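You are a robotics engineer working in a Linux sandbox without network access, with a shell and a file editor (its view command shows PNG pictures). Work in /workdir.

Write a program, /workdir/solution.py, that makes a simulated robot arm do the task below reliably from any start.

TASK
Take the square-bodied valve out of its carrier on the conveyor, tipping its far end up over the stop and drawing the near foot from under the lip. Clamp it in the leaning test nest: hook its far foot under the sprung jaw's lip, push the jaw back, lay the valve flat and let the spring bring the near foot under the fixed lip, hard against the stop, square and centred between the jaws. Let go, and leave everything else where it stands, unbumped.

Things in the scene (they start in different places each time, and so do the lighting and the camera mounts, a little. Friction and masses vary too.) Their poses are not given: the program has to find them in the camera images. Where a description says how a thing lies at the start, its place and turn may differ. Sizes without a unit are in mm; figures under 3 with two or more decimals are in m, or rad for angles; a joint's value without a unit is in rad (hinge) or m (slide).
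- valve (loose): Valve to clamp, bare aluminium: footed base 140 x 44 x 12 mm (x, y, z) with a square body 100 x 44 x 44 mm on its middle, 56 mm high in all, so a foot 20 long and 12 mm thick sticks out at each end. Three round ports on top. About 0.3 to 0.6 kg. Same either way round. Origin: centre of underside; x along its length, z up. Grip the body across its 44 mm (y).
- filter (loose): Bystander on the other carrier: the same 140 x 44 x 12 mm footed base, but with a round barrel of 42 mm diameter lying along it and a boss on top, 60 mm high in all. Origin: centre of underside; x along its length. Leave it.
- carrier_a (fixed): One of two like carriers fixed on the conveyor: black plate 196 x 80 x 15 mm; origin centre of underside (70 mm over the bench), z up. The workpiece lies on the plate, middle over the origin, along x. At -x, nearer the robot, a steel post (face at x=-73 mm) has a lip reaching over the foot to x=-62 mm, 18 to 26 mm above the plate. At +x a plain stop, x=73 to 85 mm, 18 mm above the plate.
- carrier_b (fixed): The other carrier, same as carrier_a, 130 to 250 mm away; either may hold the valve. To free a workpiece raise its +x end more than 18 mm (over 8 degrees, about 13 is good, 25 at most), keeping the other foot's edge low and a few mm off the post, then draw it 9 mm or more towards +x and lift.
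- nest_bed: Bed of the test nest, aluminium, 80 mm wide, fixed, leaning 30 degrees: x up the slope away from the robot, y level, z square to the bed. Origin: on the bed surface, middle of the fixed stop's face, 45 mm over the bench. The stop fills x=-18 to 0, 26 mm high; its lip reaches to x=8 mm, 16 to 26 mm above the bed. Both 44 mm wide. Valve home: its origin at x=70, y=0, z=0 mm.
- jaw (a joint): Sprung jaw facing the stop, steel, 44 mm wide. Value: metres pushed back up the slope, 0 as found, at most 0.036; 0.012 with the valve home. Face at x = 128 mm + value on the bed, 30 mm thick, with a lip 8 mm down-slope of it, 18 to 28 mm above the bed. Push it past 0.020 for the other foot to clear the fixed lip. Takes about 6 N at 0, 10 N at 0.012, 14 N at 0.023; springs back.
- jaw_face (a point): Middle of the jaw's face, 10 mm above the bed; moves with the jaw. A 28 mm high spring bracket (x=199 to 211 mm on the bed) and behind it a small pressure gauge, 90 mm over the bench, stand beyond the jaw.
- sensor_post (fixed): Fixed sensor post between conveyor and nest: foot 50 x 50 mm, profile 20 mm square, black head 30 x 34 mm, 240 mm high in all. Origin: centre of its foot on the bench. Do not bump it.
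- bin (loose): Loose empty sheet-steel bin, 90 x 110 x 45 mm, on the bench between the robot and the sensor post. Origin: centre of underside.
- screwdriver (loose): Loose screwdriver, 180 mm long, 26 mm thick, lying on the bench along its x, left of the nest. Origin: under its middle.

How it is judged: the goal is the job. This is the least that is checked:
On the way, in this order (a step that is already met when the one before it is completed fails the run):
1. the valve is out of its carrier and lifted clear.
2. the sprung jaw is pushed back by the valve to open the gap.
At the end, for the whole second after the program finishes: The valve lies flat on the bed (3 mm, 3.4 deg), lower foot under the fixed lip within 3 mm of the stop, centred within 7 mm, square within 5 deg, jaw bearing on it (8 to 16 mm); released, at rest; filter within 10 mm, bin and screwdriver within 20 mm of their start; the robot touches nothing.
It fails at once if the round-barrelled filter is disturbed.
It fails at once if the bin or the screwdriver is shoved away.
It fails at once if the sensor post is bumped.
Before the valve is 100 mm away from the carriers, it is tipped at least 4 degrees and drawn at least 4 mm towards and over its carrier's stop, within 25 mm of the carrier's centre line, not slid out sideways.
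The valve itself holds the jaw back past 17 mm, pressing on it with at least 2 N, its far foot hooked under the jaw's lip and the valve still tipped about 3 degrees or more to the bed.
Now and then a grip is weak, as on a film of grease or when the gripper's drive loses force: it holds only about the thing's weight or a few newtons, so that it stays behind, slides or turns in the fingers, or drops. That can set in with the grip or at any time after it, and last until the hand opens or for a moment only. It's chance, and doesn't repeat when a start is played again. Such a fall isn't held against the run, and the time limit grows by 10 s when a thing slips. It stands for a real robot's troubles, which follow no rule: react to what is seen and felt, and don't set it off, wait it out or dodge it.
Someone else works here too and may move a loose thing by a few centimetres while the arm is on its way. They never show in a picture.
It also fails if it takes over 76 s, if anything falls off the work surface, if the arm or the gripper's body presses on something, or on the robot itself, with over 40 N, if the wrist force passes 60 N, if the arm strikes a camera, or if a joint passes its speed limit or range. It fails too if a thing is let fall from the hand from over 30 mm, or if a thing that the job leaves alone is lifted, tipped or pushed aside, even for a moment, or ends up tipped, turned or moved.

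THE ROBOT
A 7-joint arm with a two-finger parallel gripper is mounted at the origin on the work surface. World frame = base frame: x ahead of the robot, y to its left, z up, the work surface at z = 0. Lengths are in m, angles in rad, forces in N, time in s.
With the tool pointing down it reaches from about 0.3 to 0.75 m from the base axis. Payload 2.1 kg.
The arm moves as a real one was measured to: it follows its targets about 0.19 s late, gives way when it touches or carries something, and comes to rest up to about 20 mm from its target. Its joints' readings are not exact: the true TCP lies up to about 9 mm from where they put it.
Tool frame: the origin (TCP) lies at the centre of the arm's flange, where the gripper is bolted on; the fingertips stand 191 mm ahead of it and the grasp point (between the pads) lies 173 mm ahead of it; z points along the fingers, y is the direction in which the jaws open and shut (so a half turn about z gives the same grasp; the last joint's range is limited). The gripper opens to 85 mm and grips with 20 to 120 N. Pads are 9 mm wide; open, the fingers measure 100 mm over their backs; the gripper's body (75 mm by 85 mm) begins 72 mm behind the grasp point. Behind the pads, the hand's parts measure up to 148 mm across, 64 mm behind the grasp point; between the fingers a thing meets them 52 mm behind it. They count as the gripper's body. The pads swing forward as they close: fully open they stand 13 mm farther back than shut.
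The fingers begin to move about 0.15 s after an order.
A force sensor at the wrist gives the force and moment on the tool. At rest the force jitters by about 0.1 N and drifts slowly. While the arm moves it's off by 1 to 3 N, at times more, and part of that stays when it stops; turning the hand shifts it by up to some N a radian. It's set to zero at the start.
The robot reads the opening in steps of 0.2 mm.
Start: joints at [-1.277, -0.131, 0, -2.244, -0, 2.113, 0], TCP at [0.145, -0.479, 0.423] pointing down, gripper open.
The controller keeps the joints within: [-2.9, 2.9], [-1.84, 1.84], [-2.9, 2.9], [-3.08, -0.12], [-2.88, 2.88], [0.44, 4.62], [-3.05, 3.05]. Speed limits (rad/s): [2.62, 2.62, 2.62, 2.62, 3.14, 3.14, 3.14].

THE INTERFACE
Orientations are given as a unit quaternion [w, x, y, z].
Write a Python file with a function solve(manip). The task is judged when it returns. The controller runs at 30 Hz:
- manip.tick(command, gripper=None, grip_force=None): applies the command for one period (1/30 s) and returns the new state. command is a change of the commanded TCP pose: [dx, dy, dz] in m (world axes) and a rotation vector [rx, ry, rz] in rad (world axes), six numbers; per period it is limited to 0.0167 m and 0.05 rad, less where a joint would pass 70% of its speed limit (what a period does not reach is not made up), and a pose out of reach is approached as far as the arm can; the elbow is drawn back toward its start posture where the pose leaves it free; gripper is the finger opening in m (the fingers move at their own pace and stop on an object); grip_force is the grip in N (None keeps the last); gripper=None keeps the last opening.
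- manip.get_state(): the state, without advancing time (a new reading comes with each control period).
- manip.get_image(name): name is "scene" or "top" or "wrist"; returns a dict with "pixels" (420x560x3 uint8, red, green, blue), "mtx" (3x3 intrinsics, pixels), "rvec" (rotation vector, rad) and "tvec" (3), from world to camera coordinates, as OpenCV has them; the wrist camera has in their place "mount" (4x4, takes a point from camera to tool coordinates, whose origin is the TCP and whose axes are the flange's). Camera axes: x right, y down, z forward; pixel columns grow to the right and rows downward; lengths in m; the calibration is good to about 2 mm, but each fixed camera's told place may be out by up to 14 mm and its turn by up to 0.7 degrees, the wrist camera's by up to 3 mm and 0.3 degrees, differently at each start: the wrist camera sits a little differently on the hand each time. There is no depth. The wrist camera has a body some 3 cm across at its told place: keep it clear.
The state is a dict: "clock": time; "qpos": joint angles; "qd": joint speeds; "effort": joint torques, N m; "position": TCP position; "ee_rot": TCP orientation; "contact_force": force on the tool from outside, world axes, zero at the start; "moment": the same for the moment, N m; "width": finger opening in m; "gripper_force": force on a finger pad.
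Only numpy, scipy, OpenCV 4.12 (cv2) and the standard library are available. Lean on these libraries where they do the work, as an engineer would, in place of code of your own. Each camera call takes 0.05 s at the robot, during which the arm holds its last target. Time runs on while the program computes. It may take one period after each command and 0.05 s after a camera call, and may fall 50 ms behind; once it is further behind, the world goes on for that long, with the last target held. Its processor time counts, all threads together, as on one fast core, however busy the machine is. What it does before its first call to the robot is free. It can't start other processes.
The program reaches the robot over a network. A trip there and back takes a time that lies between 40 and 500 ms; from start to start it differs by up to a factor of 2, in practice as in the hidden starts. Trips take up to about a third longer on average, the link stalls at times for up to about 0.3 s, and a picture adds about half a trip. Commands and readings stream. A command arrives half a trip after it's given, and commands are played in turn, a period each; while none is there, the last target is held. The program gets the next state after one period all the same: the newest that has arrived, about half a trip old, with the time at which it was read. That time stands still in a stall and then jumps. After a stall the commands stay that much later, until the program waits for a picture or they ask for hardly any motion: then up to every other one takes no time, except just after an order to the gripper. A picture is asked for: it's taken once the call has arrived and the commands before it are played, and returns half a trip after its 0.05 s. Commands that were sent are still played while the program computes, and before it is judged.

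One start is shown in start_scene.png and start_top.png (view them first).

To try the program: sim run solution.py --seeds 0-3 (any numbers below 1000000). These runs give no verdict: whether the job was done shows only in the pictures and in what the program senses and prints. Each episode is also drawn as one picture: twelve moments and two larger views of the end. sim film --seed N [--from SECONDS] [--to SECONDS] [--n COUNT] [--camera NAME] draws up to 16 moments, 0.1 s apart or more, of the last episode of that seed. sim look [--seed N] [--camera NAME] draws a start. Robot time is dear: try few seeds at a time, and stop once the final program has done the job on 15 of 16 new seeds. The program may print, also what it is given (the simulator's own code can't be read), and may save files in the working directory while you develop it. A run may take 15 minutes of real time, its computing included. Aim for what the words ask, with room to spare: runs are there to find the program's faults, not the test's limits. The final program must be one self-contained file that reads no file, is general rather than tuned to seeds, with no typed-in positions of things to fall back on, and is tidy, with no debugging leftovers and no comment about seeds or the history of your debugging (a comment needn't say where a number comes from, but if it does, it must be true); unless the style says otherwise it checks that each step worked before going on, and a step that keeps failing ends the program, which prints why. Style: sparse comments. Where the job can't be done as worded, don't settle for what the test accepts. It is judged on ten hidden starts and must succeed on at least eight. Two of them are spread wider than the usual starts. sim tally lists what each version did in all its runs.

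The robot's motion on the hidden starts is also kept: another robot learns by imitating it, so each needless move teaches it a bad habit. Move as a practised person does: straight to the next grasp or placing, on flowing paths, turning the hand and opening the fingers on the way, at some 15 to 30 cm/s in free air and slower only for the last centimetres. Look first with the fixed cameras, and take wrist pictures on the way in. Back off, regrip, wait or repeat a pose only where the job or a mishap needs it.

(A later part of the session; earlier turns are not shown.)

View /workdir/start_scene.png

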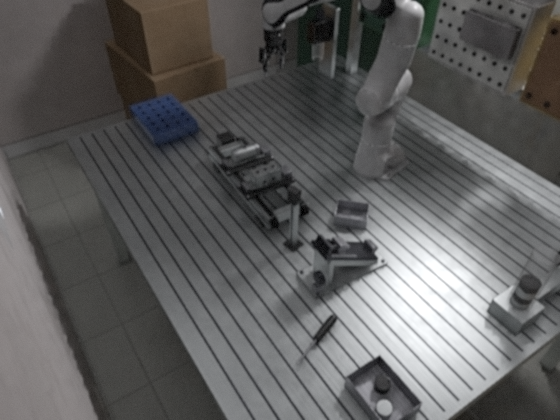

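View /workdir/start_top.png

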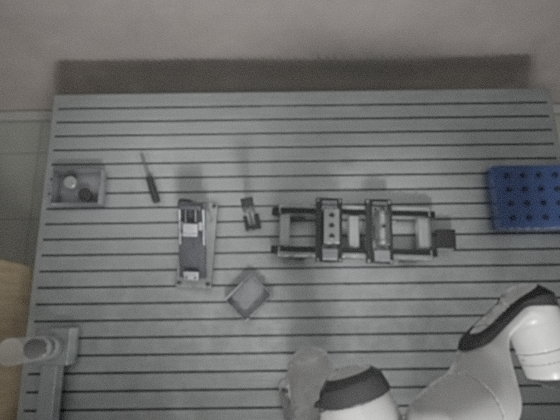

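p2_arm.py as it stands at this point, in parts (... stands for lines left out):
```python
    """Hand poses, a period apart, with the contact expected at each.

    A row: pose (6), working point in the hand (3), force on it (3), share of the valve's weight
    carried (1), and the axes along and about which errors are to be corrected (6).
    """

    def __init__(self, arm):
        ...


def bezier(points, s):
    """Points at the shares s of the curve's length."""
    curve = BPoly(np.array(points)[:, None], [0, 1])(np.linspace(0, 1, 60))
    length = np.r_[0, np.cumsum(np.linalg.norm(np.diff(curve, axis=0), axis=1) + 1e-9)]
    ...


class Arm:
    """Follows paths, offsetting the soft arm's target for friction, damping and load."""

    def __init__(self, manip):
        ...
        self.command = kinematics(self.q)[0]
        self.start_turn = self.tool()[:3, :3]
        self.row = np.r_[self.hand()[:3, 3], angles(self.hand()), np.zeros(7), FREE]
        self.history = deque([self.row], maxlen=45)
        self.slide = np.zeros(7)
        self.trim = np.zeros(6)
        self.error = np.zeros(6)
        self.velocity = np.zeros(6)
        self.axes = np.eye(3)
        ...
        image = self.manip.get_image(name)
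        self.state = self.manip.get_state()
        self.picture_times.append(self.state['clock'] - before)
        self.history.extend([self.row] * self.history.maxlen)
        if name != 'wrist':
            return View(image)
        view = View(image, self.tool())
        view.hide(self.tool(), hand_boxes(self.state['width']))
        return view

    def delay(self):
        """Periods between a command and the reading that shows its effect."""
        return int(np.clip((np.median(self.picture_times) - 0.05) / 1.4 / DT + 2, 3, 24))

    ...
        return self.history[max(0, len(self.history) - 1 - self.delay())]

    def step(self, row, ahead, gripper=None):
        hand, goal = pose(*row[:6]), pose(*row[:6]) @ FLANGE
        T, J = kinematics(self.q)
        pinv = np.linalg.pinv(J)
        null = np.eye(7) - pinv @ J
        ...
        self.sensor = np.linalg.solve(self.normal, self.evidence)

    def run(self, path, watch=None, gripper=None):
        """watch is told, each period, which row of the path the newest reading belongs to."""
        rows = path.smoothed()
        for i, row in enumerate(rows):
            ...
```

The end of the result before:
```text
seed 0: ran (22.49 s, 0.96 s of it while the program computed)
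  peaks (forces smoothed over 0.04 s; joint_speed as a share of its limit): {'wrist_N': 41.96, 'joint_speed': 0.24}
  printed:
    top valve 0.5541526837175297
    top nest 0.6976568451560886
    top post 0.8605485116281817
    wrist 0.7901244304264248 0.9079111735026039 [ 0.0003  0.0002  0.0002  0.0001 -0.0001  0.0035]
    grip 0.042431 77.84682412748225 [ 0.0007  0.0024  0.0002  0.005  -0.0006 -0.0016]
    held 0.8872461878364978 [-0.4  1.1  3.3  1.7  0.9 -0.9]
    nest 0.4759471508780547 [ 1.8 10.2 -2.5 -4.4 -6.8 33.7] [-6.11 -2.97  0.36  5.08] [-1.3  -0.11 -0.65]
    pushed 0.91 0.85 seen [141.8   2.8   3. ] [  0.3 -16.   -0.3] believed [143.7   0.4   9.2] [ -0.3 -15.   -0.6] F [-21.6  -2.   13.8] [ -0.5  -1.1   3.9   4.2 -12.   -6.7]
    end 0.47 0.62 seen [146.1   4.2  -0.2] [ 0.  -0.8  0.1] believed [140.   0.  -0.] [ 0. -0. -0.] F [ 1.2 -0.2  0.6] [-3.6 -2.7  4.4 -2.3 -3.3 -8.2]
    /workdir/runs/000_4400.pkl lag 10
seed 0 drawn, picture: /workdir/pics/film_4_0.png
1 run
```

View /workdir/d/a.png

View /workdir/d/b.png

View /workdir/pics/film_4_0.png

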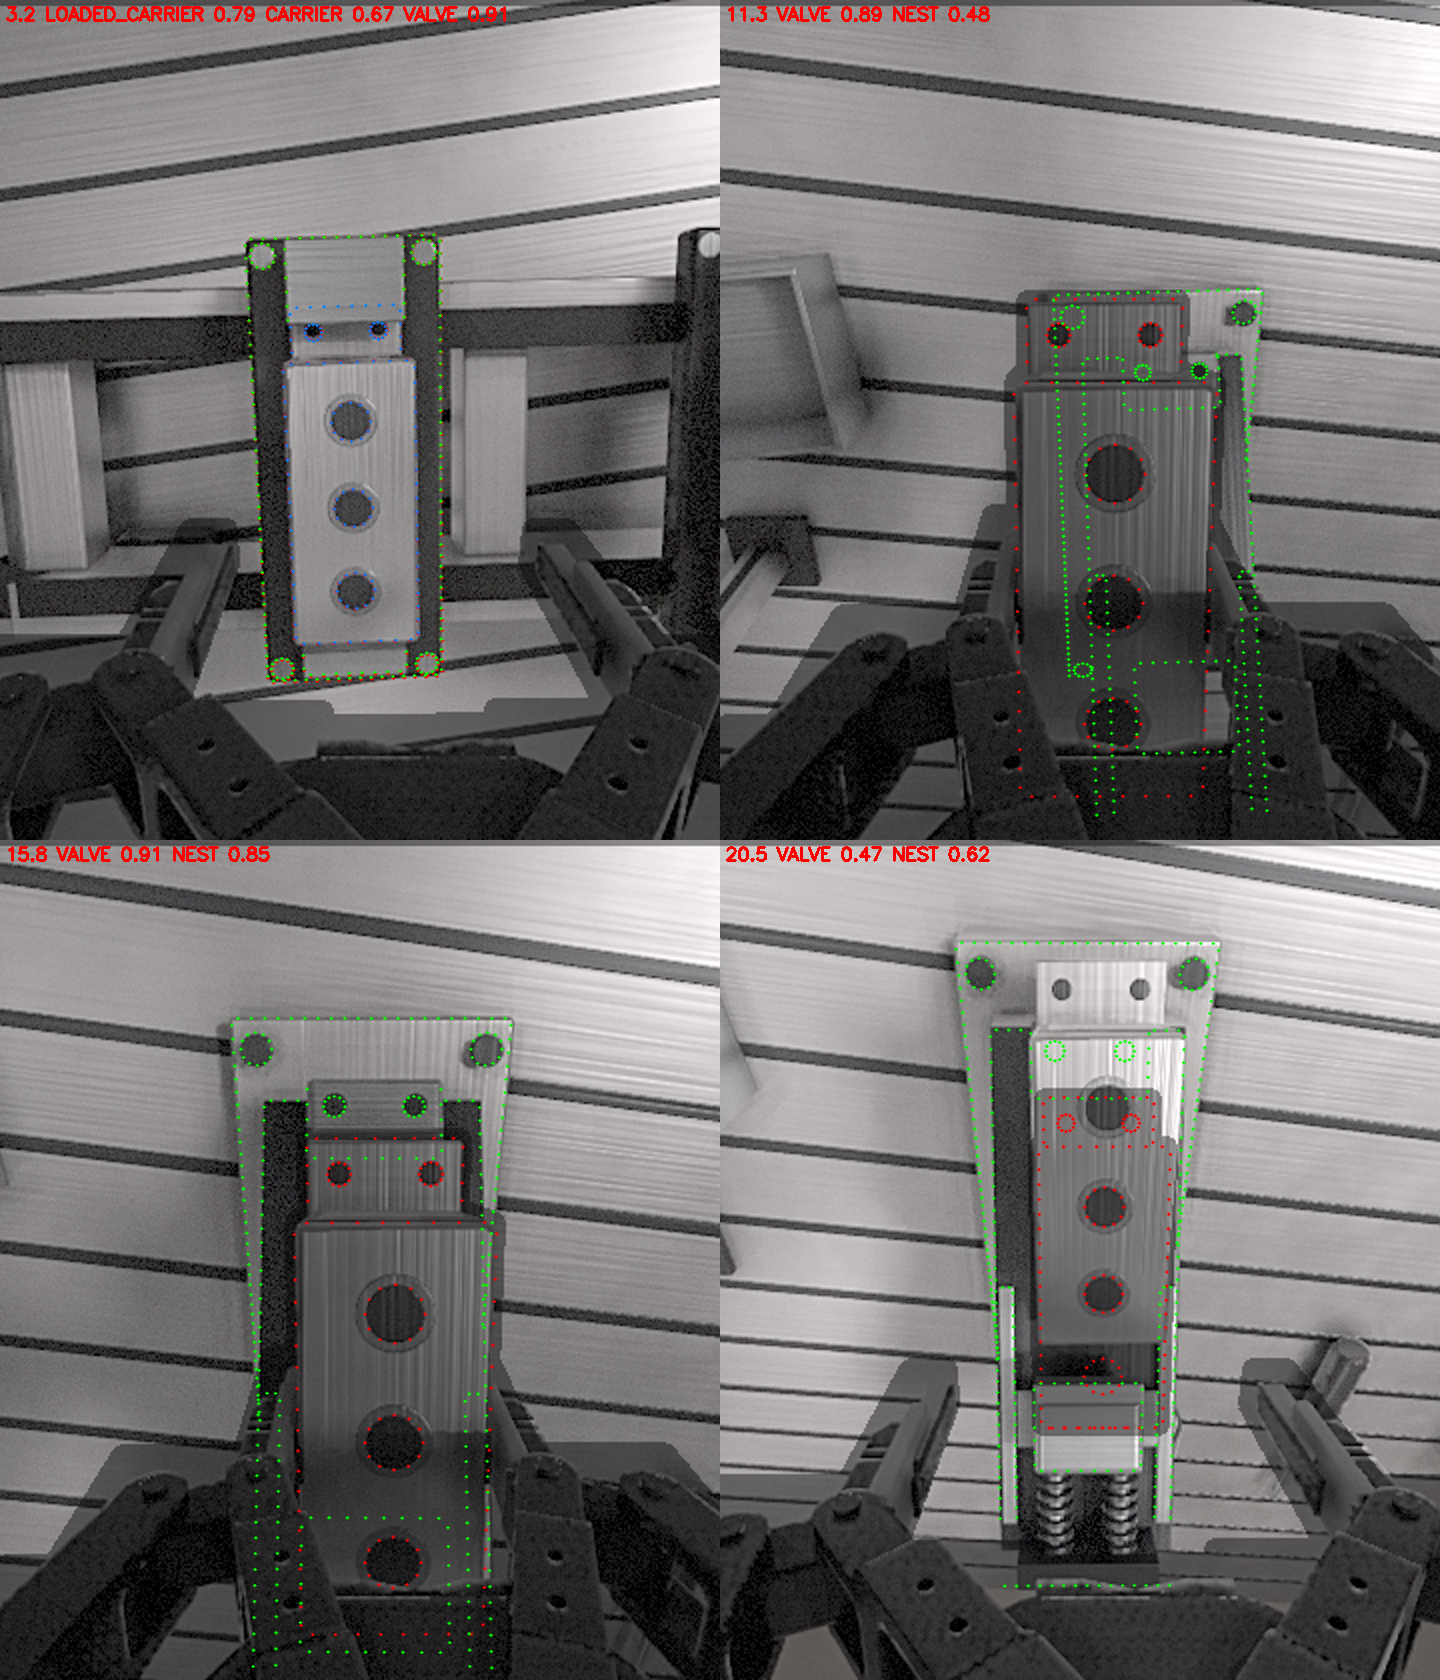

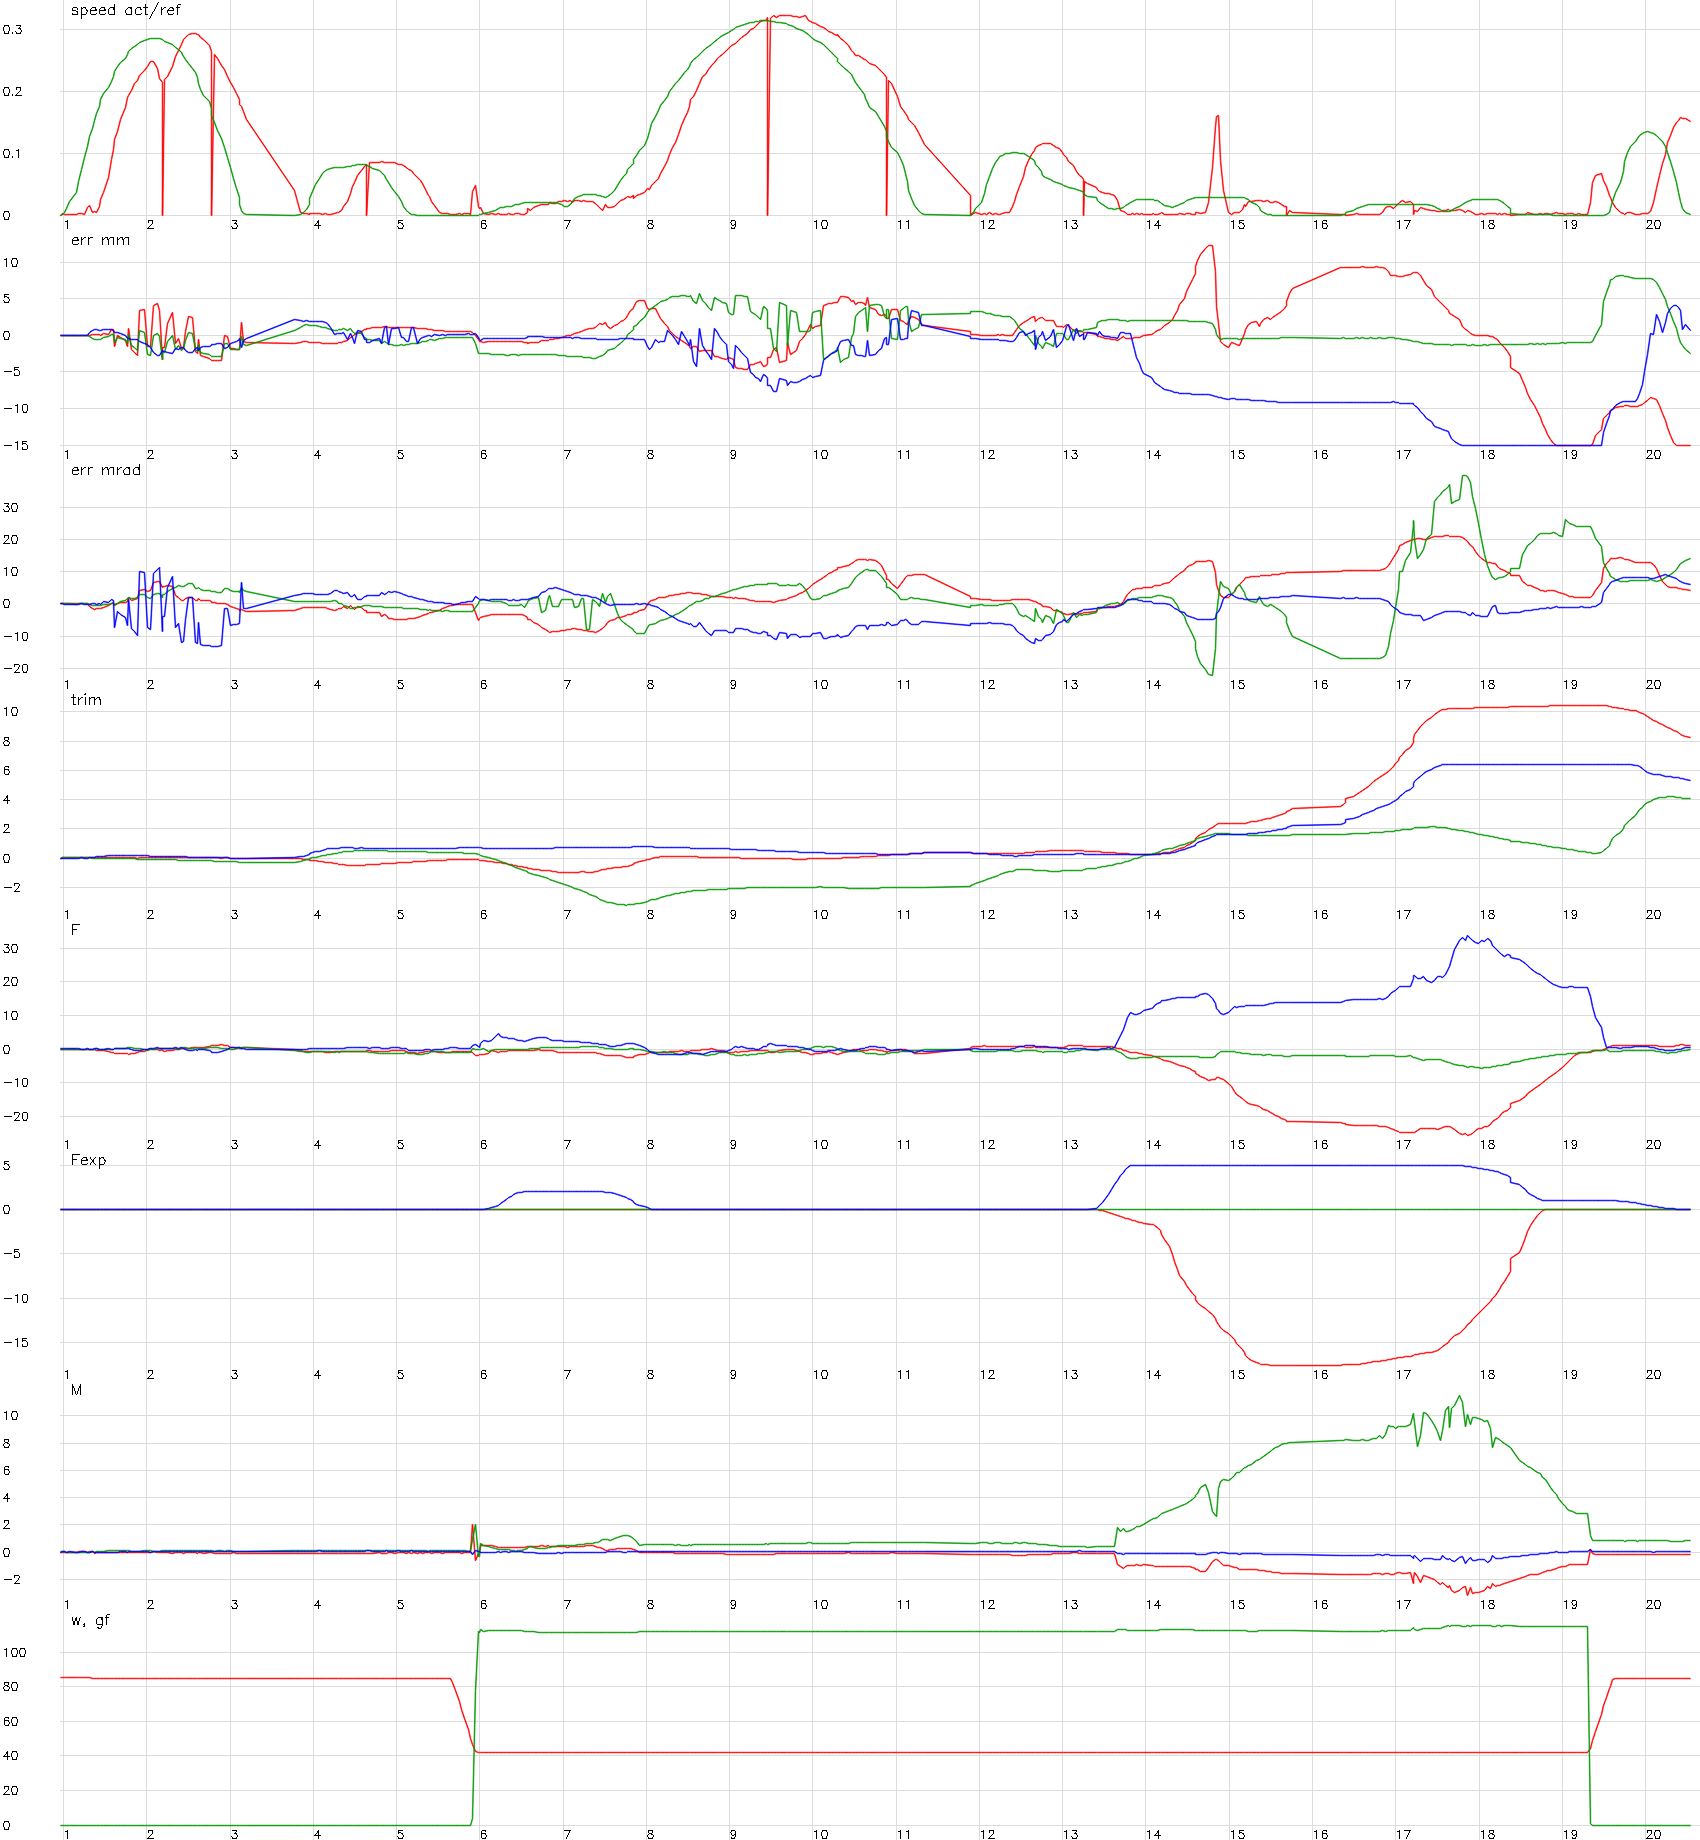

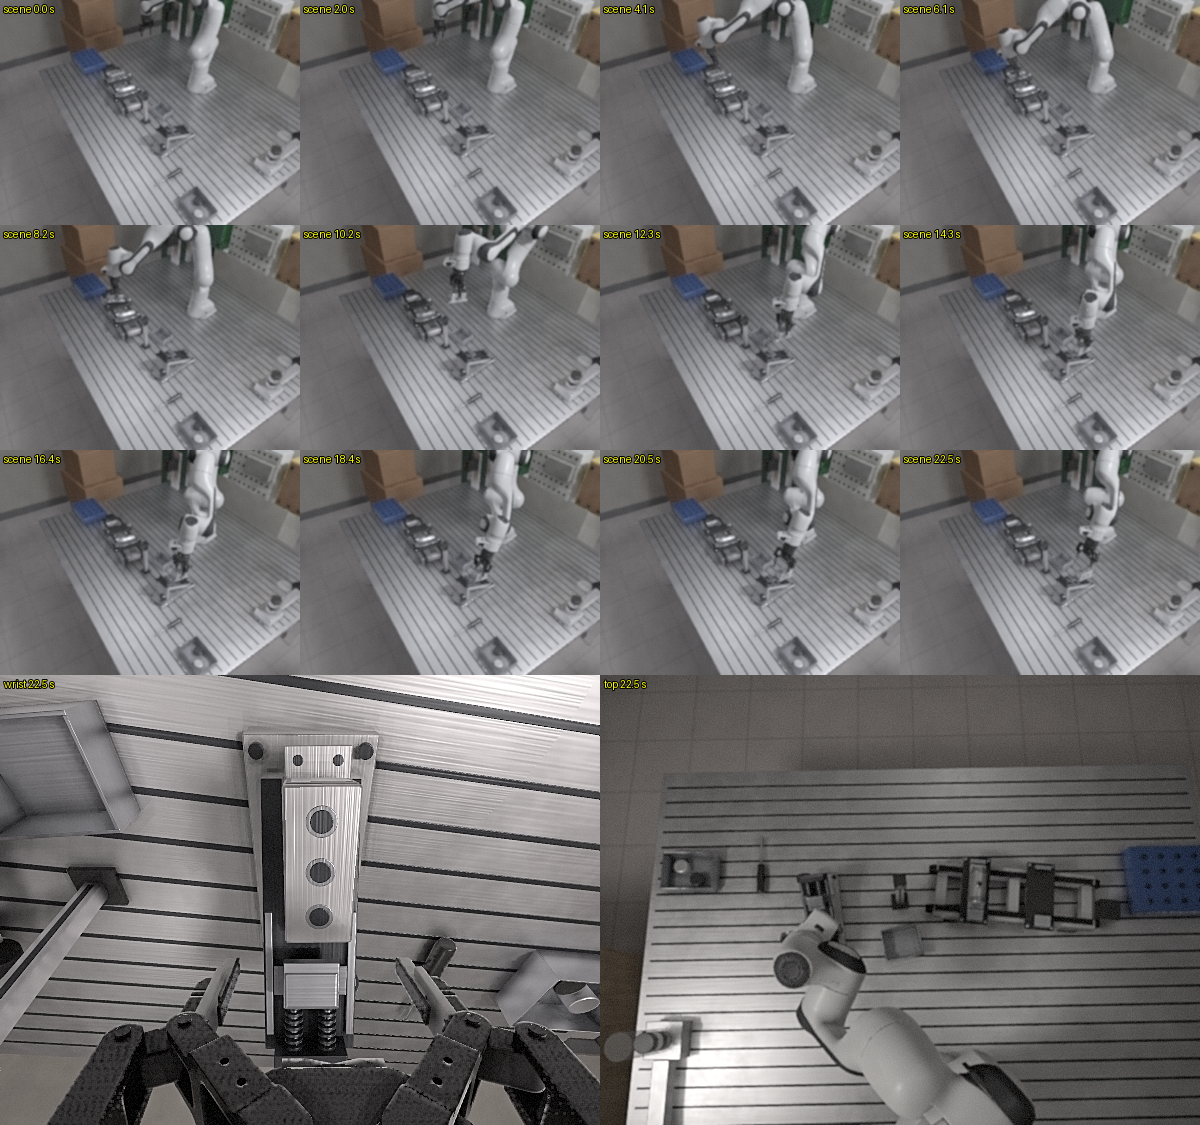

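```bash
cd /workdir; python3 - <<'E'
def sub(f,*pairs):
    s=open(f).read()
    for a,b in pairs:
        assert a in s,a
        s=s.replace(a,b)
    open(f,'w').write(s)
sub('p2_arm.py',
("""    carried (1), and the axes along and about which errors are to be corrected (6).
""","""    carried (1), and the axes along and about which errors are to be corrected (6). An axis
    marked -1 rests on a surface: the path is shifted to wherever that turns out to be.
"""),
("""        self.history = deque([self.row], maxlen=45)
""","""        self.history = deque([self.row], maxlen=45)
        self.give = np.zeros(3)
        self.gives = deque([self.give], maxlen=45)
"""),
("""        self.history.extend([self.row] * self.history.maxlen)
""","""        self.history.extend([self.row] * self.history.maxlen)
        self.gives.extend([self.give] * self.gives.maxlen)
"""),
("""        hand, goal = pose(*row[:6]), pose(*row[:6]) @ FLANGE
""","""        planned = row
        row, ahead = (np.r_[r[:3] + self.give, r[3:]] for r in (row, ahead))
        hand, goal = pose(*row[:6]), pose(*row[:6]) @ FLANGE
"""),
)
E
cat > p2_arm.py <<'E'


# ---------------------------------------------------------------- arm

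# The hand frame lies at the grasp point, x as the tool's, z towards the wrist.
FLANGE = pose(z=0.173, roll=np.pi)
LINKS = [pose(a, roll=twist * np.pi / 2) @ pose(z=d) for a, d, twist in (
    (0, 0.333, 0), (0, 0, -1), (0, 0.316, 1), (0.0825, 0, 1), (-0.0825, 0.384, -1), (0, 0, 1), (0.088, 0.107, 1))]
START_JOINTS = np.array([-1.277, -0.131, 0, -2.244, 0, 2.113, 0])
JOINT_STIFFNESS = np.diag([40.0, 30, 50, 25, 35, 25, 10])
JOINT_DAMPING = np.diag([4.0, 6, 5, 5, 3, 2, 1])
TOOL_STIFFNESS = np.diag([400.0] * 3 + [15] * 3)
TOOL_DAMPING = np.diag([37.0] * 3 + [2] * 3)
FRICTION = np.array([0.92, 1.19, 0.74, 0.95, 0.80, 0.72, 0.53])
TORQUE_BIAS = np.array([-0.45, -1.87, 0.50, 1.17, 0, -0.12, 0])
GRIP_FORCE = 110

# A row of a path: hand pose, working point in the hand, contact force expected on that point,
# share of the valve's weight carried, and what to do about errors along and about each axis.
POSE, POINT, FORCE, CARRY, MODE = slice(0, 6), slice(6, 9), slice(9, 12), 12, slice(13, 19)
CORRECT, IGNORE, YIELD = 1, 0, -1
FREE = (CORRECT,) * 6


def kinematics(q):
    T, frames = np.eye(4), []
    for link, c, s in zip(LINKS, np.cos(q), np.sin(q)):
        T = T @ link @ np.array([[c, -s, 0, 0], [s, c, 0, 0], [0, 0, 1, 0], [0, 0, 0, 1]])
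        frames.append(T)
    axes, origins = np.array(frames)[:, :3, 2], np.array(frames)[:, :3, 3]
    return T, np.vstack([np.cross(axes, T[:3, 3] - origins).T, axes.T])


def bezier(points, s):
    """Points at the shares s of the curve's length."""
    curve = BPoly(np.array(points)[:, None], [0, 1])(np.linspace(0, 1, 60))
    length = np.r_[0, np.cumsum(np.linalg.norm(np.diff(curve, axis=0), axis=1) + 1e-9)]
    return np.column_stack([np.interp(s * length[-1], length, c) for c in curve.T])


class Path:
    """Rows a period apart, starting from where the arm was last sent."""

    def __init__(self, arm):
        self.rows = [arm.row]

    @property
    def end(self):
        return pose(*self.rows[-1][POSE])

    def to(self, T, duration, point=(0, 0, 0), force=(0, 0, 0), carry=None, mode=FREE, ease=(1, 1), via=()):
        """Take point to its goal, straight or bent towards via; ease holds the relative end speeds."""
        a = self.rows[-1].copy()
        b = np.r_[T[:3, 3], angles(T), point, force, a[CARRY] if carry is None else carry, mode]
        a[POINT], a[MODE] = point, mode
        s = CubicHermiteSpline([0, 1], [0, 1], ease)(np.linspace(0, 1, max(2, round(duration / DT)) + 1)[1:])
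        rows = a + s[:, None] * (b - a)
        line = bezier([apply(self.end, point), *via, apply(T, point)], s)
        rows[:, :3] = line - Rotation.from_euler('ZYX', rows[:, 3:6] * [1, -1, 1]).apply(np.array(point, float))
        self.rows.extend(rows)

    def smoothed(self):
        window = np.hanning(13)[1:-1]
        rows = np.pad(np.array(self.rows), ((4, 5), (0, 0)), 'edge')
        return convolve1d(rows, window / window.sum(), axis=0, mode='nearest')


class Arm:
    """Follows paths, offsetting the soft arm's target for friction, damping and load."""

    def __init__(self, manip):
        self.manip = manip
        self.state = manip.get_state()
        self.q = START_JOINTS.copy()
        self.command = kinematics(self.q)[0]
        self.row = np.r_[self.hand()[:3, 3], angles(self.hand()), np.zeros(7), FREE]
        self.history = deque([self.row] * 40, maxlen=40)
        self.axes = np.eye(3)
        self.slide = np.zeros(7)
        self.trim = np.zeros(6)
        self.give = np.zeros(3)
        self.error = np.zeros(6)
        self.velocity = np.zeros(3)
        self.picture_times = []
        self.start_turn = self.tool()[:3, :3]
        self.sensor = np.array([0, 0, 0, 4.4])
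        self.normal = np.diag([0.3, 0.3, 0.3, 20.0])
        self.evidence = self.normal @ self.sensor
        self.tare = np.zeros(3)
        self.readings = deque([np.zeros(3)], maxlen=6)

    def tool(self):
        T = np.eye(4)
        T[:3, :3] = Rotation.from_quat(np.roll(self.state['ee_rot'], -1)).as_matrix()
        T[:3, 3] = self.state['position']
        return T

    def hand(self):
        return self.tool() @ inv(FLANGE)

    def picture(self, name):
        before = self.manip.get_state()['clock']
        image = self.manip.get_image(name)
        self.state = self.manip.get_state()
        self.picture_times.append(self.state['clock'] - before)
        self.history.extend([self.row] * self.history.maxlen)
        self.readings.append(self.state['contact_force'])
        if name != 'wrist':
            return View(image)
        view = View(image, self.tool())
        view.hide(self.tool(), hand_boxes(self.state['width']))
        return view

    def delay(self):
        """Periods between a command and the reading that shows its effect."""
        return int(np.clip((np.median(self.picture_times) - 0.05) / 1.4 / DT + 2, 3, 24))

    def sensor_terms(self):
        return np.c_[self.tool()[:3, :3] - self.start_turn, [0, 0, -self.history[-self.delay()][CARRY]]]

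    def learn_sensor(self):
        """In free air, fit the force sensor's turning offset and the valve's weight."""
        terms = self.sensor_terms()
        self.normal += terms.T @ terms
        self.evidence += terms.T @ self.state['contact_force']
        self.sensor = np.linalg.solve(self.normal, self.evidence)

    def force(self):
        return np.mean(self.readings, 0) - self.sensor_terms() @ self.sensor - self.tare

    def zero_force(self):
        self.tare += self.force()

    def feedback(self, row, pinv):
        """Update the slow corrections; returns the joint errors."""
        actual, lag = self.hand(), self.delay()
        recent = np.array(self.history)[-lag - 7:-lag + 2]
        gaps = (recent[:, POSE] - np.r_[actual[:3, 3], angles(actual)]) * [1, 1, 1, 0.1, 0.1, 0.1]
        meant = recent[np.linalg.norm(gaps, axis=1).argmin()]
        frame, point = np.kron(np.eye(2), self.axes), pose(*row[POINT])
        self.error = frame.T @ minus(pose(*meant[POSE]) @ point, actual @ point)

        yielding = np.clip(-np.maximum(meant[MODE], row[MODE]), 0, 1)[:3]
        surplus = self.error[:3] + self.axes.T @ self.give
        self.give = np.clip(self.give - 0.15 * self.axes @ (yielding * surplus), -0.012, 0.012)

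        error = np.r_[surplus, self.error[3:]] * np.clip(np.minimum(meant[MODE], row[MODE]), 0, 1)
        error = frame @ error
        error[:3] += np.cross(error[3:], (actual @ FLANGE - actual @ point)[:3, 3])
        speed = np.linalg.norm(recent[0, :3] - recent[-1, :3]) / (8 * DT)
        error /= 1 + (speed / 0.07) ** 2
        limit = np.repeat([0.02, 0.06], 3)
        self.trim = np.clip(self.trim + error * 0.55 / (lag + 8), -limit, limit)
        return pinv @ error

    def step(self, row, ahead, gripper=None):
        hand = plus(pose(*row[POSE]), np.r_[self.give, 0, 0, 0])
        goal = hand @ FLANGE
        T, J = kinematics(self.q)
        pinv = np.linalg.pinv(J)
        elbow = -0.024 * (np.eye(7) - pinv @ J)[:, 2] * self.q[2]
        self.q = self.q + pinv @ minus(goal, T) + elbow
        motion = minus(pose(*row[POSE]) @ FLANGE, pose(*self.row[POSE]) @ FLANGE)
        coming = pinv @ minus(pose(*ahead[POSE]) @ FLANGE, pose(*row[POSE]) @ FLANGE) / 3 + elbow
        urge = coming / 0.003 + self.feedback(row, pinv) / 0.07
        self.slide = np.clip(self.slide + np.clip(urge, -0.4, 0.4), -1, 1)

        loads = (row[FORCE], apply(hand, row[POINT])), ([0, 0, -row[CARRY] * self.sensor[3]], hand[:3, 3])
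        wrench = sum(np.r_[f, np.cross(at - goal[:3, 3], f)] for f, at in loads)
        wrench[:3] -= 3.0 * (motion[:3] / DT - self.velocity) / DT
        self.velocity = motion[:3] / DT
        torque = (TORQUE_BIAS + 0.85 * FRICTION * self.slide - J.T @ wrench
                  + (JOINT_DAMPING + J.T @ TOOL_DAMPING @ J) @ (pinv @ motion + elbow) / DT)
        offset = J @ np.linalg.solve(JOINT_STIFFNESS + J.T @ TOOL_STIFFNESS @ J, torque)
        change = minus(plus(goal, offset + self.trim), self.command)
        change /= max(1, np.linalg.norm(change[:3]) / 0.016, np.linalg.norm(change[3:]) / 0.045)
        self.command = plus(self.command, change)
        self.row = row
        self.history.append(row)
        self.state = self.manip.tick(change, gripper=gripper, grip_force=GRIP_FORCE)
        self.readings.append(self.state['contact_force'])

    def run(self, path, watch=None, gripper=None, gripper_at=0):
        """watch is told, each period, which row of the path the newest reading belongs to."""
        rows = path.smoothed()
        for i, row in enumerate(rows):
            self.step(row, rows[min(i + 3, len(rows) - 1)], gripper if i == gripper_at % len(rows) else None)
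            if watch:
                watch(i - 4 - self.delay())

    def hold(self, done, timeout, gripper=None):
        for i in range(round(timeout / DT)):
            if done() and (i or gripper is None):
                break
            self.step(self.row, self.row, gripper if i == 0 else None)
        return done()

    def accept_give(self):
        """Make the yielding so far part of the path, and return it."""
        give, self.give = np.r_[self.give, np.zeros(16)], np.zeros(3)
        self.row = self.row + give
        self.history = deque((r + give for r in self.history), self.history.maxlen)
        return give[:6]
E
cat > sub.py <<'E'
def sub(f,*pairs):
    s=open(f).read()
    for a,b in pairs:
        assert a in s,a
        s=s.replace(a,b)
    open(f,'w').write(s)
E
python3 - <<'E'
from sub import sub
sub('p3_job.py',("GRIP_FORCE = 110\n",""),("learn_sensor(0)","learn_sensor()"),("learn_sensor(1)","learn_sensor()"),
("axes=(1, 1, 0, 0, 1, 1))","mode=(1, 0, 0, 0, 1, 1))"),("axes=on_bed","mode=on_bed"),("axes=(0, 1, 0, 0, 0, 1)","mode=(0, 1, -1, 0, 0, 1)"),("on_bed = (1, 1, 0,","on_bed = (1, 1, -1,"),
("path.mark('clear')","clear = len(path.rows)"),("path.marks['clear']","clear"),
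("pose(0.125, -0.025, 0.085, pitch=-14 * DEG)","pose(0.160, -0.015, 0.060, pitch=-10 * DEG)"),
("""        arm.run(path)
        arm.hold(lambda: arm.state['gripper_force'] > 0.5 * GRIP_FORCE, 2.0, gripper=0.0)""","""        arm.run(path, gripper=0.0, gripper_at=-8)
        arm.hold(lambda: arm.state['gripper_force'] > 0.5 * GRIP_FORCE, 2.0)"""),
("""(107, 0, 32), -20, 0.7, ease=(0.8, 0.8))""","""(108, 0, 34), -20, 0.75, ease=(0.8, 0.8), via=[apply(nest, [0.115, 0, 0.055])])"""),
("(108, 0, 2), -20, 0.7","(108, 0, 3), -20, 0.7"),(", 0, 5)",", 0, 4)"),
("""        arm.hold(lambda: False, 0.3)
""","""        arm.hold(lambda: arm.error[0] < 0.003 and False, 0.3)
        give = arm.accept_give()
        print('give', (give[:3] @ arm.axes * 1e3).round(1))
        nest = self.nest = plus(nest, give)
"""),
("""        path = Path(arm)
        path.to(path.end @ pose(z=0.08)""","""        print('give', (arm.accept_give()[:3] @ arm.axes * 1e3).round(1))
        path = Path(arm)
        path.to(path.end @ pose(z=0.08)"""))
E
sh mk.sh; sim run dev.py --seeds 0-1; python3 show.py 001_
```

View /workdir/d/a.png

View /workdir/d/b.png

```text
seed 0: ran (22.47 s, 1.07 s of it while the program computed)
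  peaks (forces smoothed over 0.04 s; joint_speed as a share of its limit): {'wrist_N': 27.38, 'joint_speed': 0.31}
  printed:
    top valve 0.5541526837175297
    top nest 0.6976568451560886
    top post 0.8605485116281817
    wrist 0.8040268460652049 0.9054133097330725 [ 0.0004 -0.      0.0002  0.0001 -0.0001 -0.0007]
    grip 0.041827 111.65276826545934 [ 0.0009  0.0026  0.0006  0.0043 -0.001  -0.002 ]
    held 0.8700579644793948 [-1.8  1.1  1.7 -1.1 40.7 -0.4]
    nest 0.8026790049487176 [  0.2   8.1   3.1  -2.5 -21.5  33.6] [-6.14 -2.96 -0.01  5.11] [-1.01 -0.04 -0.24]
    give [-0.  0.  2.]
    pushed 0.88 0.83 seen [147.4  -1.1  -0.1] [ -0.1 -15.6  -0.4] believed [148.8  -0.5   0.1] [ -0.3 -14.5  -0.3] F [-18.4  -1.1   5.6] [  1.3   1.5  -0.9   4.7 -11.4  -5.3]
    give [-0.   0.   1.1]
    end 0.87 0.75 seen [139.3  -0.1  -2. ] [ 0.4 -1.2  0.6] believed [140.   0.   0.] [-0. -0.  0.] F [0.8 0.1 0.1] [-3.3 -0.2 -1.4 -5.9 -1.  -9.6]
    /workdir/runs/002_5280.pkl lag 10
seed 1: ran (22.0 s, 1.04 s of it while the program computed)
  peaks (forces smoothed over 0.04 s; joint_speed as a share of its limit): {'wrist_N': 23.69, 'joint_speed': 0.19}
  printed:
    top valve 0.6257315738624974
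    top nest 0.6109261063526418
    top post 0.863190435594128
    wrist 0.8538923141431327 0.8495730676518827 [ 0.0004  0.001   0.0001  0.0001 -0.0002  0.0054]
    grip 0.042431 77.78942235289455 [ 0.0003  0.0035  0.      0.0062  0.0014 -0.001 ]
    held 0.8376334958295764 [-3.2 -1.7  3.6  1.4 11.  -3.1]
    nest 0.6733983907449128 [  1.9   8.8  -1.4  -6.5 -13.7  16.6] [ 4.07 -1.46 -2.01  4.2 ] [-1.11  0.66 -0.28]
    give [ 0.  -0.   7.6]
    pushed 0.84 0.64 seen [148.    0.2   2.3] [ -0.  -15.1  -0.3] believed [151.5   0.4   0.1] [ -0.1 -14.3  -0.2] F [-18.4  -0.8   4.9] [ 3.8  1.9 -1.   7.6 -6.7 -2.4]
    give [ 0.  -0.   0.6]
    end 0.85 0.66 seen [138.6   1.2   1.7] [ 0.7 -0.5  0.4] believed [140.   0.  -0.] [-0. -0.  0.] F [ 0.2 -0.8  0.3] [-0.8  2.2 -2.5  1.   1.5 -4. ]
    /workdir/runs/001_5281.pkl lag 10
seed 0 drawn, picture: /workdir/pics/film_6_0.png
seed 1 drawn, picture: /workdir/pics/film_6_1.png
2 run
```

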